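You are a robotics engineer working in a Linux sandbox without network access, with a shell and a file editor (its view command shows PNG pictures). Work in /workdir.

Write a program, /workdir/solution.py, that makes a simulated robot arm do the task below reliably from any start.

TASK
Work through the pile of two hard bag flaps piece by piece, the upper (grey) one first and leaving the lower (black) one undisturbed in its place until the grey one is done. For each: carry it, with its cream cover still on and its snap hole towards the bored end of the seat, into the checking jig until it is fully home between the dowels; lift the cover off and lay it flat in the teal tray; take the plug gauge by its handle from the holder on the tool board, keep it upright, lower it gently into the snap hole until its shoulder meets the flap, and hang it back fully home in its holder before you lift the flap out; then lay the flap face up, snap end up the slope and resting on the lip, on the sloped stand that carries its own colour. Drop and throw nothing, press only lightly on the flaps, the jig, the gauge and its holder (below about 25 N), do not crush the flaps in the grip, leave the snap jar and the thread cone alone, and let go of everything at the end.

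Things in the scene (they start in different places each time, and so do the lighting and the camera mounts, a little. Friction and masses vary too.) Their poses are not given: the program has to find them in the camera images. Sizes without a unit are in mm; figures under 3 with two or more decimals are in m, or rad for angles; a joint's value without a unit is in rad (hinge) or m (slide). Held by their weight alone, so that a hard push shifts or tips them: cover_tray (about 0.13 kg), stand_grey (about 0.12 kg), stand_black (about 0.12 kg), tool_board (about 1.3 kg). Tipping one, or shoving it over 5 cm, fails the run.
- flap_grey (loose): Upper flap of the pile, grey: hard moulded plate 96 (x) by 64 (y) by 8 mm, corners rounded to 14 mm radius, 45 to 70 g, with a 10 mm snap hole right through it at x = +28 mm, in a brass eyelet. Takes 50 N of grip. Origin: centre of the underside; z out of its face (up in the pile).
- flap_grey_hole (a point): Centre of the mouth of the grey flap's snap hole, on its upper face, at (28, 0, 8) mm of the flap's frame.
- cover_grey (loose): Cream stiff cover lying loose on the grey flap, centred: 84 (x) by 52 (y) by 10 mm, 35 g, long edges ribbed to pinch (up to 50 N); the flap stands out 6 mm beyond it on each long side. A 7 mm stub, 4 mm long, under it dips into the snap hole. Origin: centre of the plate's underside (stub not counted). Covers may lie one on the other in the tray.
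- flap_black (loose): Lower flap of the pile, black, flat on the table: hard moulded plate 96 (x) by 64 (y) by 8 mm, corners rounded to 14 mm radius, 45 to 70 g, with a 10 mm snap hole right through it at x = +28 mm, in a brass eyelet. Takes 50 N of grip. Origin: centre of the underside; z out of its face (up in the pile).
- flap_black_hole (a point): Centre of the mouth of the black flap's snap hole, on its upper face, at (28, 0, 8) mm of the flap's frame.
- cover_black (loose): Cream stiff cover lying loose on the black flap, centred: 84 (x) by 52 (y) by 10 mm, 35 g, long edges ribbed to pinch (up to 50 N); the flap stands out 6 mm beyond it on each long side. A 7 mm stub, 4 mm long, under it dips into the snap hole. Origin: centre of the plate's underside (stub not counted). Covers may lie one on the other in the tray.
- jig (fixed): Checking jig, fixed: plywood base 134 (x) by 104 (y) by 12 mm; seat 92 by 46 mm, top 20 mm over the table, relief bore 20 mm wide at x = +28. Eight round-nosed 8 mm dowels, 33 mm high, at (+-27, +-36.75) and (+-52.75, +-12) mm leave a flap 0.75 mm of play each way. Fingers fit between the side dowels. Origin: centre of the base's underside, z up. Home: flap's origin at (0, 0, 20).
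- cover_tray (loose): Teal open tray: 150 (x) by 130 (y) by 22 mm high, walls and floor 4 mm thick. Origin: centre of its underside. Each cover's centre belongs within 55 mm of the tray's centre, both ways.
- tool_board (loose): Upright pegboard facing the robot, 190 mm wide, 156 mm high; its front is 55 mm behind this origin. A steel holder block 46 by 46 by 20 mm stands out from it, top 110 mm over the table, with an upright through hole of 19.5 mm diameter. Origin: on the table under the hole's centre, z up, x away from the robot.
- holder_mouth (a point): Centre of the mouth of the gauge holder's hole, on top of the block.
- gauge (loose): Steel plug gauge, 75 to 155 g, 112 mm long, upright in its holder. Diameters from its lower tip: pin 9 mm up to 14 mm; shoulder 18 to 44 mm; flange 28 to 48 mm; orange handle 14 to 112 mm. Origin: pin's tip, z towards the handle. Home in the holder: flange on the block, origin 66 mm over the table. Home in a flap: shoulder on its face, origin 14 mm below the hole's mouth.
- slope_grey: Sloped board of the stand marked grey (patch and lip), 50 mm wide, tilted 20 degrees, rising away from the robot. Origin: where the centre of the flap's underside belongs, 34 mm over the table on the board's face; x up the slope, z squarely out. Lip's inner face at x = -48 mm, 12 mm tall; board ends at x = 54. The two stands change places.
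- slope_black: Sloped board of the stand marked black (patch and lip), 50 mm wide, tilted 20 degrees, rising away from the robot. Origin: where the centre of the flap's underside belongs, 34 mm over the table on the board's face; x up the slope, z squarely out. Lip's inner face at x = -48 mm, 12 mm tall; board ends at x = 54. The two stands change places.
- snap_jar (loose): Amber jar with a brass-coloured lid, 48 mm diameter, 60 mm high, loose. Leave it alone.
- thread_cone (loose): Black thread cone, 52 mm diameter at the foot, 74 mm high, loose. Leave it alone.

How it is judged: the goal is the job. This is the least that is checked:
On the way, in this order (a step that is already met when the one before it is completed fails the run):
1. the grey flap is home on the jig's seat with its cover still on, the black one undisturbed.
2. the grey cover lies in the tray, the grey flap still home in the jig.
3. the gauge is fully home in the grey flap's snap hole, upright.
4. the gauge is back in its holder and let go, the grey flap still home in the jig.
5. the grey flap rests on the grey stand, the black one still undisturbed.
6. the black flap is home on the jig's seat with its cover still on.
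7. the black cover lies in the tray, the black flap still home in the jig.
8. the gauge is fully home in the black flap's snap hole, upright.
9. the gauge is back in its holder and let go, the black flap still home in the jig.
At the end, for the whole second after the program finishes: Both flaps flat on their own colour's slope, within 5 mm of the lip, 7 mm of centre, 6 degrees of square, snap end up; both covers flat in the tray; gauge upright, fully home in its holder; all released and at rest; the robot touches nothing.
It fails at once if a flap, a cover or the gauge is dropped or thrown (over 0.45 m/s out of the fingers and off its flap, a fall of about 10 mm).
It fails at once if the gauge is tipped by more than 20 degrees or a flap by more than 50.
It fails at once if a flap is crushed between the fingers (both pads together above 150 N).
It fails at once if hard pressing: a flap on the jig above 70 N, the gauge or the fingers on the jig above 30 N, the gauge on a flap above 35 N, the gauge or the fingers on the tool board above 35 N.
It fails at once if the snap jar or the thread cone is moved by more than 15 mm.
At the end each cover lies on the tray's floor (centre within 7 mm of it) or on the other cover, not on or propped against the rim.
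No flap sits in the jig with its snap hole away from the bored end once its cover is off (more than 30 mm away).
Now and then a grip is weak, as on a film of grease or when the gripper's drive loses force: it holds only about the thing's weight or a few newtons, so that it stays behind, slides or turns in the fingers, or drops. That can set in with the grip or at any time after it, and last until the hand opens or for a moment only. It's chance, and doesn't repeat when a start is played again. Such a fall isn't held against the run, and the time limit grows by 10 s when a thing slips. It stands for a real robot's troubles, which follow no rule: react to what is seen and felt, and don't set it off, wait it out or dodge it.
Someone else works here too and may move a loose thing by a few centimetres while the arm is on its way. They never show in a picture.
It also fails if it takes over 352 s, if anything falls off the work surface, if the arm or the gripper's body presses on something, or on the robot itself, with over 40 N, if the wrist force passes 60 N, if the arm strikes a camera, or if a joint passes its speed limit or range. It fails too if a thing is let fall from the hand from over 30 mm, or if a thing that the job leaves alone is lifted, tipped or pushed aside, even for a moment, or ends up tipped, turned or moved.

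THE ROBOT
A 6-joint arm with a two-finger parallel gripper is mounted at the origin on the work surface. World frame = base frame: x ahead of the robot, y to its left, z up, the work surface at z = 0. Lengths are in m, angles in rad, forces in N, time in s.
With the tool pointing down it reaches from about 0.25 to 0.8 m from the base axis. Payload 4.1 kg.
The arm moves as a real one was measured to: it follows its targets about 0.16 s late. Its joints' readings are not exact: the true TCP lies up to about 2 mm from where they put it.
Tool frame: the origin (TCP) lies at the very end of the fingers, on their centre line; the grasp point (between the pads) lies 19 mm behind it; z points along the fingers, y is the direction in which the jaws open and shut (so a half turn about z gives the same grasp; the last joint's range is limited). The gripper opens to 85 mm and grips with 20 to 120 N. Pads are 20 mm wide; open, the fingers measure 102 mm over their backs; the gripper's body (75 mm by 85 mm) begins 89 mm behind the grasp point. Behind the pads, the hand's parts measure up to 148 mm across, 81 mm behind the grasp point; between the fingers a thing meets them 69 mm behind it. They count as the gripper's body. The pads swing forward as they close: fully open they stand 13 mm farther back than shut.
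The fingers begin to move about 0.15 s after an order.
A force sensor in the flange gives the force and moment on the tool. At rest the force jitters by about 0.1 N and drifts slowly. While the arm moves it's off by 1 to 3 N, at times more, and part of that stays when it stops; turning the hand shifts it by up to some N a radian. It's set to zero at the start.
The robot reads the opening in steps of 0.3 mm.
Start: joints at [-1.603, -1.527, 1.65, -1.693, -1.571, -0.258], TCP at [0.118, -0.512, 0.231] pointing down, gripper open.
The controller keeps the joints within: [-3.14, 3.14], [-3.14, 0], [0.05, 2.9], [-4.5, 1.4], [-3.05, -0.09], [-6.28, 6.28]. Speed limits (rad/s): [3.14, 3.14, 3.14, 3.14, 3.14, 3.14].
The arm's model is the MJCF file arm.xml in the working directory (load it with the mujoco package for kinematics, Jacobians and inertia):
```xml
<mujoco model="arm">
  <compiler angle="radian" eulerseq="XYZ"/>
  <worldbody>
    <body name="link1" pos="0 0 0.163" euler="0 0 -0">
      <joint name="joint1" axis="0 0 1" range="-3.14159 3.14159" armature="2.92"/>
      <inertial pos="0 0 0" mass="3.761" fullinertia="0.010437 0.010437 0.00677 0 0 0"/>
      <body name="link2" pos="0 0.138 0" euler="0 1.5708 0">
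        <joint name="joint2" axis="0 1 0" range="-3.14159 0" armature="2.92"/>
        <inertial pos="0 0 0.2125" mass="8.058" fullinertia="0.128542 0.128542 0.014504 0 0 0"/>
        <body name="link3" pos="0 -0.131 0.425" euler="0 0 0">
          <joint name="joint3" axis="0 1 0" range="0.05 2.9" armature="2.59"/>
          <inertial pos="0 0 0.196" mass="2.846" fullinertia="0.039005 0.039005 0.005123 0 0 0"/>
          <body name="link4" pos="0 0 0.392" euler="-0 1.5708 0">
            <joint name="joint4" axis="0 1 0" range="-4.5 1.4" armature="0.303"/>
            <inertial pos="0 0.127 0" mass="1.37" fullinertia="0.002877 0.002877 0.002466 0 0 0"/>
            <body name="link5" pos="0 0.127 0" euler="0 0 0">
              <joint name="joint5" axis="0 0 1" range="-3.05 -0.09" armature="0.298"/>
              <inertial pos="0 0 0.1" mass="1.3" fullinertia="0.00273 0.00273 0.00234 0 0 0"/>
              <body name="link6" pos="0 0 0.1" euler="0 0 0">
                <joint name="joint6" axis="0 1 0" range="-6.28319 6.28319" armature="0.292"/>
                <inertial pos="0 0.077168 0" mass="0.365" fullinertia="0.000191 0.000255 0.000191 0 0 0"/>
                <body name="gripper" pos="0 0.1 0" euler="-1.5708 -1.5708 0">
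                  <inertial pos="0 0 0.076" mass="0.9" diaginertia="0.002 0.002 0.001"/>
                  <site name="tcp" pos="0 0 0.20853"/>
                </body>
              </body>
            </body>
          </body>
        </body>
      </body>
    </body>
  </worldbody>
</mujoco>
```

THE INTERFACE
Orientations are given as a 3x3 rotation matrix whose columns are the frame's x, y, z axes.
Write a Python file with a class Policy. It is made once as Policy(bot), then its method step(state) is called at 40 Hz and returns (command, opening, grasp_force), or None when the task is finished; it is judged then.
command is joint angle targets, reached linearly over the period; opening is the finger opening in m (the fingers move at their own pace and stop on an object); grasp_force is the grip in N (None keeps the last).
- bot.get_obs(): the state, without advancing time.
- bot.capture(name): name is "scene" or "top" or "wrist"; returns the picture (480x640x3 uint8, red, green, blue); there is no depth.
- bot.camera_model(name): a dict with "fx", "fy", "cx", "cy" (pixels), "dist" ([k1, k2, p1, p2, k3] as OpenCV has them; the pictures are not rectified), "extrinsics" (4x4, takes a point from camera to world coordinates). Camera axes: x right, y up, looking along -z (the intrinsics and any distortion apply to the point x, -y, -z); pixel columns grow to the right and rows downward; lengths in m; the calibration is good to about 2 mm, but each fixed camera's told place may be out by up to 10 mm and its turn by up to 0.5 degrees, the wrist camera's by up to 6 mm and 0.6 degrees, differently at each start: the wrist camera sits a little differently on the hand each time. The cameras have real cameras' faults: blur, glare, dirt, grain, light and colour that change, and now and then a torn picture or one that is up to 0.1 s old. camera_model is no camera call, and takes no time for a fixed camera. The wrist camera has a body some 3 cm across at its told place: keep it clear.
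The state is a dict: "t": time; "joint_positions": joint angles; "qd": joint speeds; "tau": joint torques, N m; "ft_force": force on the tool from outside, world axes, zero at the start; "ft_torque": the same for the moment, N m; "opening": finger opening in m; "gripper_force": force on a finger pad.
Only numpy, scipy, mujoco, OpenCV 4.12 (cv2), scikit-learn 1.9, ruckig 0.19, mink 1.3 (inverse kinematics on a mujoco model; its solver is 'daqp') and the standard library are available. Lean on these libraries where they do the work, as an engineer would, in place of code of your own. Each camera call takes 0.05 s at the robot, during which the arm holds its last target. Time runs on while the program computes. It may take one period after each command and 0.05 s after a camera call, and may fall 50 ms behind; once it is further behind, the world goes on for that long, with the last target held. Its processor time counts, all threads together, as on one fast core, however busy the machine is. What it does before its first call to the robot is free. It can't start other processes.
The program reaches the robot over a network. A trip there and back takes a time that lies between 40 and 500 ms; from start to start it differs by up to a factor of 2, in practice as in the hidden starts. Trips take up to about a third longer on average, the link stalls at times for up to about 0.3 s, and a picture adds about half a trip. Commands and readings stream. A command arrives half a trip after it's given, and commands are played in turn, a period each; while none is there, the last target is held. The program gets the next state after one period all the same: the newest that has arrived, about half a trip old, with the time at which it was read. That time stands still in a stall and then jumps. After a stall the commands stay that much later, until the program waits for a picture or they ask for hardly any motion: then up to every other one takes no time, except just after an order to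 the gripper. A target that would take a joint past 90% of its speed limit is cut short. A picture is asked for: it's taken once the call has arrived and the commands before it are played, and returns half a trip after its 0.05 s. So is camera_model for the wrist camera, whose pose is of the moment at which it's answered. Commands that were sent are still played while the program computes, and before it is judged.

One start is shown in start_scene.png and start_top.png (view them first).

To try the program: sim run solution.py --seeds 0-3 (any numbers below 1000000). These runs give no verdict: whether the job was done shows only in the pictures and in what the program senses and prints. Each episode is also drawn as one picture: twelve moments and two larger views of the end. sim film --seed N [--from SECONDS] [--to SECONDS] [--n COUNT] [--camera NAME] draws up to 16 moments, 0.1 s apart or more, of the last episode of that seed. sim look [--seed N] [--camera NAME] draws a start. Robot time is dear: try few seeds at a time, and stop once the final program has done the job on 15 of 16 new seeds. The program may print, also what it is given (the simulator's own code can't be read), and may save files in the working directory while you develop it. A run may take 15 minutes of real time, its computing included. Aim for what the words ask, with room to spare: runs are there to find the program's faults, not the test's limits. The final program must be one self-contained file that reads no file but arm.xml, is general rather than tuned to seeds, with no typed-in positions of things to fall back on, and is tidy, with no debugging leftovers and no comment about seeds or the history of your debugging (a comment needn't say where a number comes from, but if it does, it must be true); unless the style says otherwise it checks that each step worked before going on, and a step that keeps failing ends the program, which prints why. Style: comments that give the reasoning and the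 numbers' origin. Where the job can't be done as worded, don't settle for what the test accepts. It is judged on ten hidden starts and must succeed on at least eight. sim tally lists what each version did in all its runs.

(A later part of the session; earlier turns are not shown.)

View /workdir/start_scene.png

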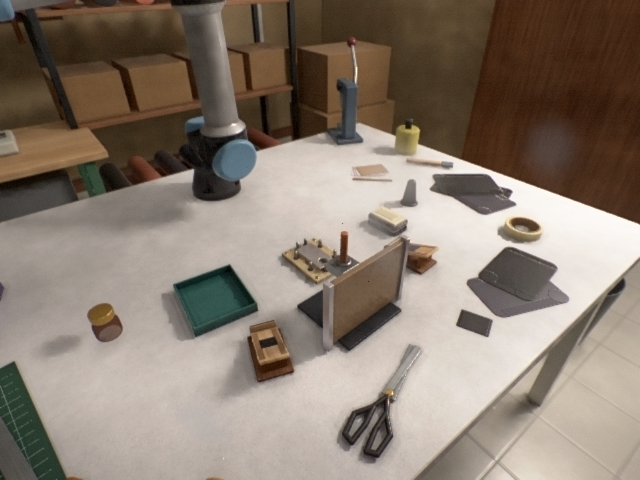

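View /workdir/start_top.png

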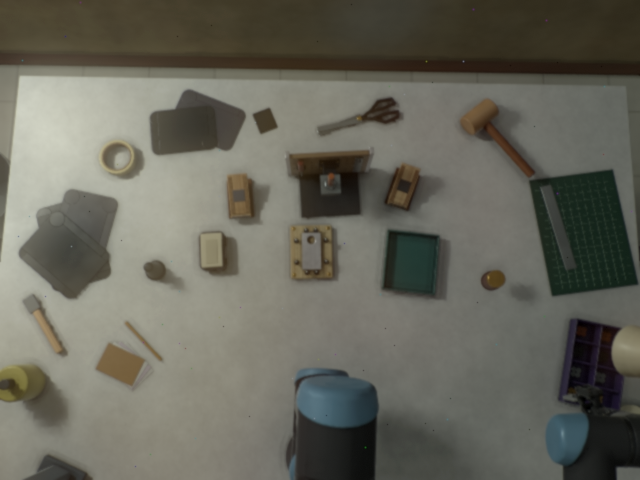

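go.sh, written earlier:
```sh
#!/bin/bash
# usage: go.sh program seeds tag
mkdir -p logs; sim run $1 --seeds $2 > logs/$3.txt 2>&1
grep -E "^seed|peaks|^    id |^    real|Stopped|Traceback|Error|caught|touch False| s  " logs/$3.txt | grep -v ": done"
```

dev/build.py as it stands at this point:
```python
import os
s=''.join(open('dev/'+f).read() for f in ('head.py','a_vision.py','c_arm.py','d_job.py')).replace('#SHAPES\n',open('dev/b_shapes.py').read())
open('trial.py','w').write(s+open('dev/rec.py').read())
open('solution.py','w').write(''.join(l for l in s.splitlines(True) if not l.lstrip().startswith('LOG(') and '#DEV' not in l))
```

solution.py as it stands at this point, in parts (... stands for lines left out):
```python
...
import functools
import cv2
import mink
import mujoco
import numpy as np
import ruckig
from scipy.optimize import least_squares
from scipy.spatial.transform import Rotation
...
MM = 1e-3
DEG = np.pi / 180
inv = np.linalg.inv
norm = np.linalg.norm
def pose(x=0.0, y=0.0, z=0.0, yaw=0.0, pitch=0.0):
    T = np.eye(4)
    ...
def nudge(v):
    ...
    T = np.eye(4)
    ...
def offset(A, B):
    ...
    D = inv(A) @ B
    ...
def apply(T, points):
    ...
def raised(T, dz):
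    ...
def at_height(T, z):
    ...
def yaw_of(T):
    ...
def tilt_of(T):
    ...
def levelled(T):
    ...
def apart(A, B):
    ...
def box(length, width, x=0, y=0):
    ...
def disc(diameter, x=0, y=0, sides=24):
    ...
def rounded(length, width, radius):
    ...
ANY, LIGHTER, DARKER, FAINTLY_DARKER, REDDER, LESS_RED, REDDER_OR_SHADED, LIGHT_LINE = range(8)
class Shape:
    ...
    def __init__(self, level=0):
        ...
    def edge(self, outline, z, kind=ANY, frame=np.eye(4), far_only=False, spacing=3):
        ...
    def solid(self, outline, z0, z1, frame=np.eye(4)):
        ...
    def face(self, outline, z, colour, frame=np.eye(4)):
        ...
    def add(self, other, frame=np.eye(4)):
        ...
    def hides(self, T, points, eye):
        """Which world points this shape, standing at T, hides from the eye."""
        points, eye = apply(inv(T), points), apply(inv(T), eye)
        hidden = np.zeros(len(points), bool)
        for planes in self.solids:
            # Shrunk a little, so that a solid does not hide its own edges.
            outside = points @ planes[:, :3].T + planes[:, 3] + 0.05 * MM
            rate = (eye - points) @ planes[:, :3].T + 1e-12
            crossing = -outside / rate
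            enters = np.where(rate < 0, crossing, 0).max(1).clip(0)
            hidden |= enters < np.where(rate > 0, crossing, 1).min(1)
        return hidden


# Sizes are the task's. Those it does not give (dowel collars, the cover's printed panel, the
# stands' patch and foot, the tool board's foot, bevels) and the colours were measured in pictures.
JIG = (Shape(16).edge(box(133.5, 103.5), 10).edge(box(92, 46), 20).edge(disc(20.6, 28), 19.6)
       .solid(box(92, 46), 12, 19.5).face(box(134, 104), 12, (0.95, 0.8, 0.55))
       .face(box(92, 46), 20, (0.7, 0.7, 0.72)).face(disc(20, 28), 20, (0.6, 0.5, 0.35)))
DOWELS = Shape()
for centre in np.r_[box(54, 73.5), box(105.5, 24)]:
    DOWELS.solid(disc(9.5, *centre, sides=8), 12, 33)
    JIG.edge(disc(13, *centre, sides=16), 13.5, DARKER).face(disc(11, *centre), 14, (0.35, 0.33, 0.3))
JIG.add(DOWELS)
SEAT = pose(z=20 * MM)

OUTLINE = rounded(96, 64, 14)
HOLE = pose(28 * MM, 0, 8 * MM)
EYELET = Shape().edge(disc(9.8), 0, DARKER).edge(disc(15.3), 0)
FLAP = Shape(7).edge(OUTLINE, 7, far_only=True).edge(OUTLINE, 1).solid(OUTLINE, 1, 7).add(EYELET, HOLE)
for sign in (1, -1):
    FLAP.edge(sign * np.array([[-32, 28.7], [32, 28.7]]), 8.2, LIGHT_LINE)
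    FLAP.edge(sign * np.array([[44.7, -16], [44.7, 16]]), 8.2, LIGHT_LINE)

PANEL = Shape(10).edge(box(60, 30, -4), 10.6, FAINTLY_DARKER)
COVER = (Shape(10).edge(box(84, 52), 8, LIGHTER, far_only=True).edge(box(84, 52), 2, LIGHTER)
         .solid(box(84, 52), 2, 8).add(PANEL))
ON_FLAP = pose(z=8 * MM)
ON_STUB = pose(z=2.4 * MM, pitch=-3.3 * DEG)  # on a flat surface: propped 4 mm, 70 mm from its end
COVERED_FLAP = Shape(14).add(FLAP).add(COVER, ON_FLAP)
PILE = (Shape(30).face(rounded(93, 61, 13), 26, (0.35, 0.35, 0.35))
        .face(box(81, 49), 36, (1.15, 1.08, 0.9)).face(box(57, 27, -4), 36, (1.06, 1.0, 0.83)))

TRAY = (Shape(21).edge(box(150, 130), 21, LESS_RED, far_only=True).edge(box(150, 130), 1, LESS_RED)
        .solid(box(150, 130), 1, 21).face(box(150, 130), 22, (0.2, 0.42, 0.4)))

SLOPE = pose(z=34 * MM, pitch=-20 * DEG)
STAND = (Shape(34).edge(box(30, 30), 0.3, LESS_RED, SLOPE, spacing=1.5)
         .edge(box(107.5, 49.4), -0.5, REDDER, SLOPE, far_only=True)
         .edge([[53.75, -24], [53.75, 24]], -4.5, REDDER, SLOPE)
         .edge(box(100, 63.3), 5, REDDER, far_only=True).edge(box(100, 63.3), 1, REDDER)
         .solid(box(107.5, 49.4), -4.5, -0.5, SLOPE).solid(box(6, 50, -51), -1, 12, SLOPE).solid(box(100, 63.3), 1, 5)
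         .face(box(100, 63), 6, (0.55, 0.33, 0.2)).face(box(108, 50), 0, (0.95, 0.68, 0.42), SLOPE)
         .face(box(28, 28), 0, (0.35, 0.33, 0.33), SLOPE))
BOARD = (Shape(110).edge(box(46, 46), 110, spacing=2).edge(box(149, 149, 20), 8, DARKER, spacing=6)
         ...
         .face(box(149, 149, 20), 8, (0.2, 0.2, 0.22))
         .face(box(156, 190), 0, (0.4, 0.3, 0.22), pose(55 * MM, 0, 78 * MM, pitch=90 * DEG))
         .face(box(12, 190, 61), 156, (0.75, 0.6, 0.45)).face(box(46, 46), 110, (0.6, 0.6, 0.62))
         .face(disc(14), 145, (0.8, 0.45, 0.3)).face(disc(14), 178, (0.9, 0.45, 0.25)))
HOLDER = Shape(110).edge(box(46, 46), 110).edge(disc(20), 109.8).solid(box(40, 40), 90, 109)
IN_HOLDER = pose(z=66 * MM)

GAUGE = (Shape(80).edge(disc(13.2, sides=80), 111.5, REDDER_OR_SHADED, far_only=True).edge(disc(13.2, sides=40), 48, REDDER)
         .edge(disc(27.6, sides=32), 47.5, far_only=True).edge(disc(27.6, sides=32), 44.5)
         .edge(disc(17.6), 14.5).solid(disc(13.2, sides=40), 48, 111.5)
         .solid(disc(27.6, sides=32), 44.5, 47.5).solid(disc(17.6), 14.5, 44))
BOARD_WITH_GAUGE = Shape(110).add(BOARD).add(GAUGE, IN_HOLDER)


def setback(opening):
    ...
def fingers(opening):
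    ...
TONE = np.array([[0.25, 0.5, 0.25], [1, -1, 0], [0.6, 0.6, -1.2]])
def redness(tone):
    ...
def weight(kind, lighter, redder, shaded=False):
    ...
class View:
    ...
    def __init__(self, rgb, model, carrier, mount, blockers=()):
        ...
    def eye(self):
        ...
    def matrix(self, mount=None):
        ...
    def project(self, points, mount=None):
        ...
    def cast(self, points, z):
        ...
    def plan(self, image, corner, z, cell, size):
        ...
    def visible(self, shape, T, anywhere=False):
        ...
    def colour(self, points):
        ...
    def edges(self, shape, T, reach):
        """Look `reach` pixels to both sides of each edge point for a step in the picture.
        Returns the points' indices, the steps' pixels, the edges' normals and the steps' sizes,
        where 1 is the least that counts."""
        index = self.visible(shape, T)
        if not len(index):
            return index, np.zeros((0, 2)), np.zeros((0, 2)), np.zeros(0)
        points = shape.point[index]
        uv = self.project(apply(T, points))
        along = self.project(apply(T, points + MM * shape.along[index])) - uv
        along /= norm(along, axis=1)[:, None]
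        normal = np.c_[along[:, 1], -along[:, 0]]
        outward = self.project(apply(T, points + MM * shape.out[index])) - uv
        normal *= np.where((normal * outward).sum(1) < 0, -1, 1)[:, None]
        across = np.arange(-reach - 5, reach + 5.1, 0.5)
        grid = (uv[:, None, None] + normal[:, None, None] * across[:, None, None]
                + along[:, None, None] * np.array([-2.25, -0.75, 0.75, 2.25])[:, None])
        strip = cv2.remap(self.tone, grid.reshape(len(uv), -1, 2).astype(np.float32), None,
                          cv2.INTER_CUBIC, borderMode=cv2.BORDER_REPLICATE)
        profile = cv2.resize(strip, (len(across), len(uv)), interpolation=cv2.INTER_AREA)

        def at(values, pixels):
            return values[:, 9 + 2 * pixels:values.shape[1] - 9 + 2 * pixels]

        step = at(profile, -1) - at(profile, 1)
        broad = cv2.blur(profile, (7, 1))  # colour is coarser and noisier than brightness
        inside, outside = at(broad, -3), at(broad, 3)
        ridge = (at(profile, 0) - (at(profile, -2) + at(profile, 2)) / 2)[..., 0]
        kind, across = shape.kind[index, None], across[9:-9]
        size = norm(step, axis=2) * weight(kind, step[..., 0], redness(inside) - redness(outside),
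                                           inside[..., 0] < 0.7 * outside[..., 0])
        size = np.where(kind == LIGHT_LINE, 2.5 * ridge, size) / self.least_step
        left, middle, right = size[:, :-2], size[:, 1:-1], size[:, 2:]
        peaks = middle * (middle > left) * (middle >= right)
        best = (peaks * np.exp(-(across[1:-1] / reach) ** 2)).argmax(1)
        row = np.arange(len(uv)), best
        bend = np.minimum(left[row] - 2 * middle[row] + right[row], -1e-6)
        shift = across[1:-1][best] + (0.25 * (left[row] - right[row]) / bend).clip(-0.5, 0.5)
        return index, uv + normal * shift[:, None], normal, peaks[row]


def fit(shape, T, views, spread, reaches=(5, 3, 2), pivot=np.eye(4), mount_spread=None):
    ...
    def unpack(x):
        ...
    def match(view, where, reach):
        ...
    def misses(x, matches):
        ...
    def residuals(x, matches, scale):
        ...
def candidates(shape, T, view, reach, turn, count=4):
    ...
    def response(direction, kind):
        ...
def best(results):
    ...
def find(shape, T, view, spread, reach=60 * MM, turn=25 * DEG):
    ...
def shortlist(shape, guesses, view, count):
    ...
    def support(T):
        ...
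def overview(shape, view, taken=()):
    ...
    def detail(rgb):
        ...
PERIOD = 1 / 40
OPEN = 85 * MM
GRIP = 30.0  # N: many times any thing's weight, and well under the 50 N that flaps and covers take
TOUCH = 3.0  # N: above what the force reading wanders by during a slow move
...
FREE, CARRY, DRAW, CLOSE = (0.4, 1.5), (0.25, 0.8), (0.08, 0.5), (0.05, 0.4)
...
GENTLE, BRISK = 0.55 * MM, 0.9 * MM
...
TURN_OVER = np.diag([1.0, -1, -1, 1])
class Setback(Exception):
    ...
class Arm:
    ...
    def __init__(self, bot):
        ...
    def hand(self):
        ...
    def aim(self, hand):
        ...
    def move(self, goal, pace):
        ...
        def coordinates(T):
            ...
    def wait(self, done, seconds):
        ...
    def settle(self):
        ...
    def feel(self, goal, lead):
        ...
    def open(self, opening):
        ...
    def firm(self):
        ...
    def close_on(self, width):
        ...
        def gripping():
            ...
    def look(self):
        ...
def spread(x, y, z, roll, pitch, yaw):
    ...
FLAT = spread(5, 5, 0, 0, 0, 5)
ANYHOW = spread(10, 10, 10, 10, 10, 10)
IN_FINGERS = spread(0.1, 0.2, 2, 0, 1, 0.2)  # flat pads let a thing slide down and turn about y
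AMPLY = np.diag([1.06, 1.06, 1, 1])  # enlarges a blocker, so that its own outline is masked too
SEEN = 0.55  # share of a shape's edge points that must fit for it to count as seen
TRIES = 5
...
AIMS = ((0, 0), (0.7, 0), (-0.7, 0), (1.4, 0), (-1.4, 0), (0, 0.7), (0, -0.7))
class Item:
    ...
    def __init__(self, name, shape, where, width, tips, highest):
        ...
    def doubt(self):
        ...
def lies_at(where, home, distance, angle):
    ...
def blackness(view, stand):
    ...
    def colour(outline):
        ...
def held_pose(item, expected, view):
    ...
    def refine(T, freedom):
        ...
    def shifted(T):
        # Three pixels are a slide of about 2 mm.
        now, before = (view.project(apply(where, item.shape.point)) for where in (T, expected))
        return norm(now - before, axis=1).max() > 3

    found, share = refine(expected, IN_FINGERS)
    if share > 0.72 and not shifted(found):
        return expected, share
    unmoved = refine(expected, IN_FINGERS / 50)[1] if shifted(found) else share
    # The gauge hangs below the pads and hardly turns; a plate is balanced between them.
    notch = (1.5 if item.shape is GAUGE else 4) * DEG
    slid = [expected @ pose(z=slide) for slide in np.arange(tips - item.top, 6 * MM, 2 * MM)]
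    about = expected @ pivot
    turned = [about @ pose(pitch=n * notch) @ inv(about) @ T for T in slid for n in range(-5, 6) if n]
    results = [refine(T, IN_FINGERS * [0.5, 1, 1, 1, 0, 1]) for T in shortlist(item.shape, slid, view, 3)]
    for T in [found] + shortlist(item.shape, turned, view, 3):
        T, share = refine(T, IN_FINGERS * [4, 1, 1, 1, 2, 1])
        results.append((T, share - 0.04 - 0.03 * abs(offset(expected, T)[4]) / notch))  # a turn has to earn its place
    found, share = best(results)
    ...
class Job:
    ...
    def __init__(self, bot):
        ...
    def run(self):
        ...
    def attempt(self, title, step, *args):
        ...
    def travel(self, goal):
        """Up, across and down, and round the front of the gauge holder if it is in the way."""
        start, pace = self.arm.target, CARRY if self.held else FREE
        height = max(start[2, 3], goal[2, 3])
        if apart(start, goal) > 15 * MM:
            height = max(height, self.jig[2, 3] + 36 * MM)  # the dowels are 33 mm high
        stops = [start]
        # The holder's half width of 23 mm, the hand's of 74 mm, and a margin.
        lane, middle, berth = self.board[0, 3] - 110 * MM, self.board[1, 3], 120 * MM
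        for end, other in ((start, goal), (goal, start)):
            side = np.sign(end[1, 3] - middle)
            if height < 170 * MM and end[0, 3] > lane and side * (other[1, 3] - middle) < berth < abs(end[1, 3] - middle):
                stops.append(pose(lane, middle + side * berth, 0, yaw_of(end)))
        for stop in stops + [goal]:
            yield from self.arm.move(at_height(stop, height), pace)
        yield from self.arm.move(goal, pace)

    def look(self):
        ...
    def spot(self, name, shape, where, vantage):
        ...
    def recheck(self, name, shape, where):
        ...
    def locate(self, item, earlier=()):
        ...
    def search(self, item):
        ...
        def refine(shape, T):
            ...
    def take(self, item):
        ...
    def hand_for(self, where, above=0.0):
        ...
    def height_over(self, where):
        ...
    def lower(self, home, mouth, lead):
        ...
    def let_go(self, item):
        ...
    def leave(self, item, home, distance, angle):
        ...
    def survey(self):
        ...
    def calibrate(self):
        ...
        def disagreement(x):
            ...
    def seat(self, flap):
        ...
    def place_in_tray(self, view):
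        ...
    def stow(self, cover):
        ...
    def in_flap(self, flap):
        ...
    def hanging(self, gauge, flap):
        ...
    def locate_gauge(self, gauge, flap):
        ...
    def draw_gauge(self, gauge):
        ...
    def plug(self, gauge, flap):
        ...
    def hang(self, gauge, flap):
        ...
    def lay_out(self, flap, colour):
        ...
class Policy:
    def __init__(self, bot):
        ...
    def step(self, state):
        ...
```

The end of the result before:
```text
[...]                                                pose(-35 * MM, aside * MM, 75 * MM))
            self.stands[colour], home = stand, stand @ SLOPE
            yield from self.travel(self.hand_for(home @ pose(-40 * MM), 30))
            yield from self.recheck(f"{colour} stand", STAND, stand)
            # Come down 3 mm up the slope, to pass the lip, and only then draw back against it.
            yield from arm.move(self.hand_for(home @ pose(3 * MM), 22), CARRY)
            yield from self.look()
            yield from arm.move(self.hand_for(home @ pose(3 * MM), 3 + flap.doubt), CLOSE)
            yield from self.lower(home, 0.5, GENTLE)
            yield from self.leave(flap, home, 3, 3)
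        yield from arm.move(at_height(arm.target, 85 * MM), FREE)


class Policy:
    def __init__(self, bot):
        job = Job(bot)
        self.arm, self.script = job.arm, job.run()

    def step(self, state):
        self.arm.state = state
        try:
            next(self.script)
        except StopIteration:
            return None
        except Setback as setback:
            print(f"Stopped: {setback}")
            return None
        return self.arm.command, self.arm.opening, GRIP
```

```bash
cd /workdir && cat > /tmp/e.py <<'EOF'
exec(open('dev/ed.py').read())
sub('a_vision.py',
"""        best = (peaks * np.exp(-(across[1:-1] / reach) ** 2)).argmax(1)
        row = np.arange(len(uv)), best
""","""        chosen = (peaks * np.exp(-(across[1:-1] / reach) ** 2)).argmax(1)  # strong, and near where expected
        row = np.arange(len(uv)), chosen
""",
"across[1:-1][best]","across[1:-1][chosen]")
sub('b_shapes.py',
"""         .solid(box(107.5, 49.4), -4.5, -0.5, SLOPE).solid(box(6, 50, -51), -1, 12, SLOPE).solid(box(100, 63.3), 1, 5)
""","""         .solid(box(107.5, 49.4), -4.5, -0.5, SLOPE).solid(box(6, 50, -51), -1, 12, SLOPE)
         .solid(box(100, 63.3), 1, 5)
""",
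"""GAUGE = (Shape(80).edge(disc(13.2, sides=80), 111.5, REDDER_OR_SHADED, far_only=True).edge(disc(13.2, sides=40), 48, REDDER)
""","""# The handle's top gets the most points: it is the part that shows while the gauge is held.
GAUGE = (Shape(80).edge(disc(13.2, sides=80), 111.5, REDDER_OR_SHADED, far_only=True)
         .edge(disc(13.2, sides=40), 48, REDDER)
""",
"""# Sizes are the task's. Those it does not give (dowel collars, the cover's printed panel, the
# stands' patch and foot, the tool board's foot, bevels) and the colours were measured in pictures.
""","""# Sizes are the task's. Those it does not give (dowel collars, the flap's eyelet and stitching, the
# cover's printed panel, the stands' patch and foot, the tool board's foot) and the colours were
# measured in pictures. Edges are bevelled, so some outlines lie up to 2 mm inside the told sizes.
""",
"for sign in (1, -1):\n","for sign in (1, -1):  # the stitching\n")
sub('d_job.py',
"""        results.append((T, share - 0.04 - 0.03 * abs(offset(expected, T)[4]) / notch))  # a turn has to earn its place
""","""        # With more freedom chance fits more, so a turn has to fit clearly better than a slide.
        results.append((T, share - 0.04 - 0.03 * abs(offset(expected, T)[4]) / notch))
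""",
"""            if height < 170 * MM and end[0, 3] > lane and side * (other[1, 3] - middle) < berth < abs(end[1, 3] - middle):
""","""            passes = side * (other[1, 3] - middle) < berth < abs(end[1, 3] - middle)
            if passes and height < 170 * MM and end[0, 3] > lane:
""")
EOF
python /tmp/e.py && python dev/build.py && awk 'length>115{print FILENAME": "FNR": "length}' solution.py; grep -niE "seed|LOG\(|#DEV|debug" solution.py; python -c "import solution"; python -m pyflakes solution.py 2>&1 | head; dev/go.sh solution.py 100-103 f1
```

```text
solution.py: 1068: 116
seed 100: ran (235.17 s, 11.95 s of it while the program computed)
  peaks (forces smoothed over 0.04 s; joint_speed as a share of its limit): {'wrist_N': 11.21, 'joint_speed': 0.61}
seed 101: ran (231.52 s, 7.09 s of it while the program computed)
  peaks (forces smoothed over 0.04 s; joint_speed as a share of its limit): {'wrist_N': 12.31, 'joint_speed': 0.63}
    152.2 s  the black cover has shifted in the fingers
seed 102: ran (241.11 s, 6.85 s of it while the program computed)
  peaks (forces smoothed over 0.04 s; joint_speed as a share of its limit): {'wrist_N': 12.17, 'joint_speed': 0.62}; upsets: ['cover_tray was moved 26 mm at 10.0 s']
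seed 103: ran (240.61 s, 5.98 s of it while the program computed)
  peaks (forces smoothed over 0.04 s; joint_speed as a share of its limit): {'wrist_N': 12.32, 'joint_speed': 0.62}; upsets: ['cover_tray was moved 18 mm at 9.7 s']
seed 100 drawn, picture: /workdir/pics/film_42_100.png
seed 101 drawn, picture: /workdir/pics/film_42_101.png
seed 102 drawn, picture: /workdir/pics/film_42_102.png
seed 103 drawn, picture: /workdir/pics/film_42_103.png
```

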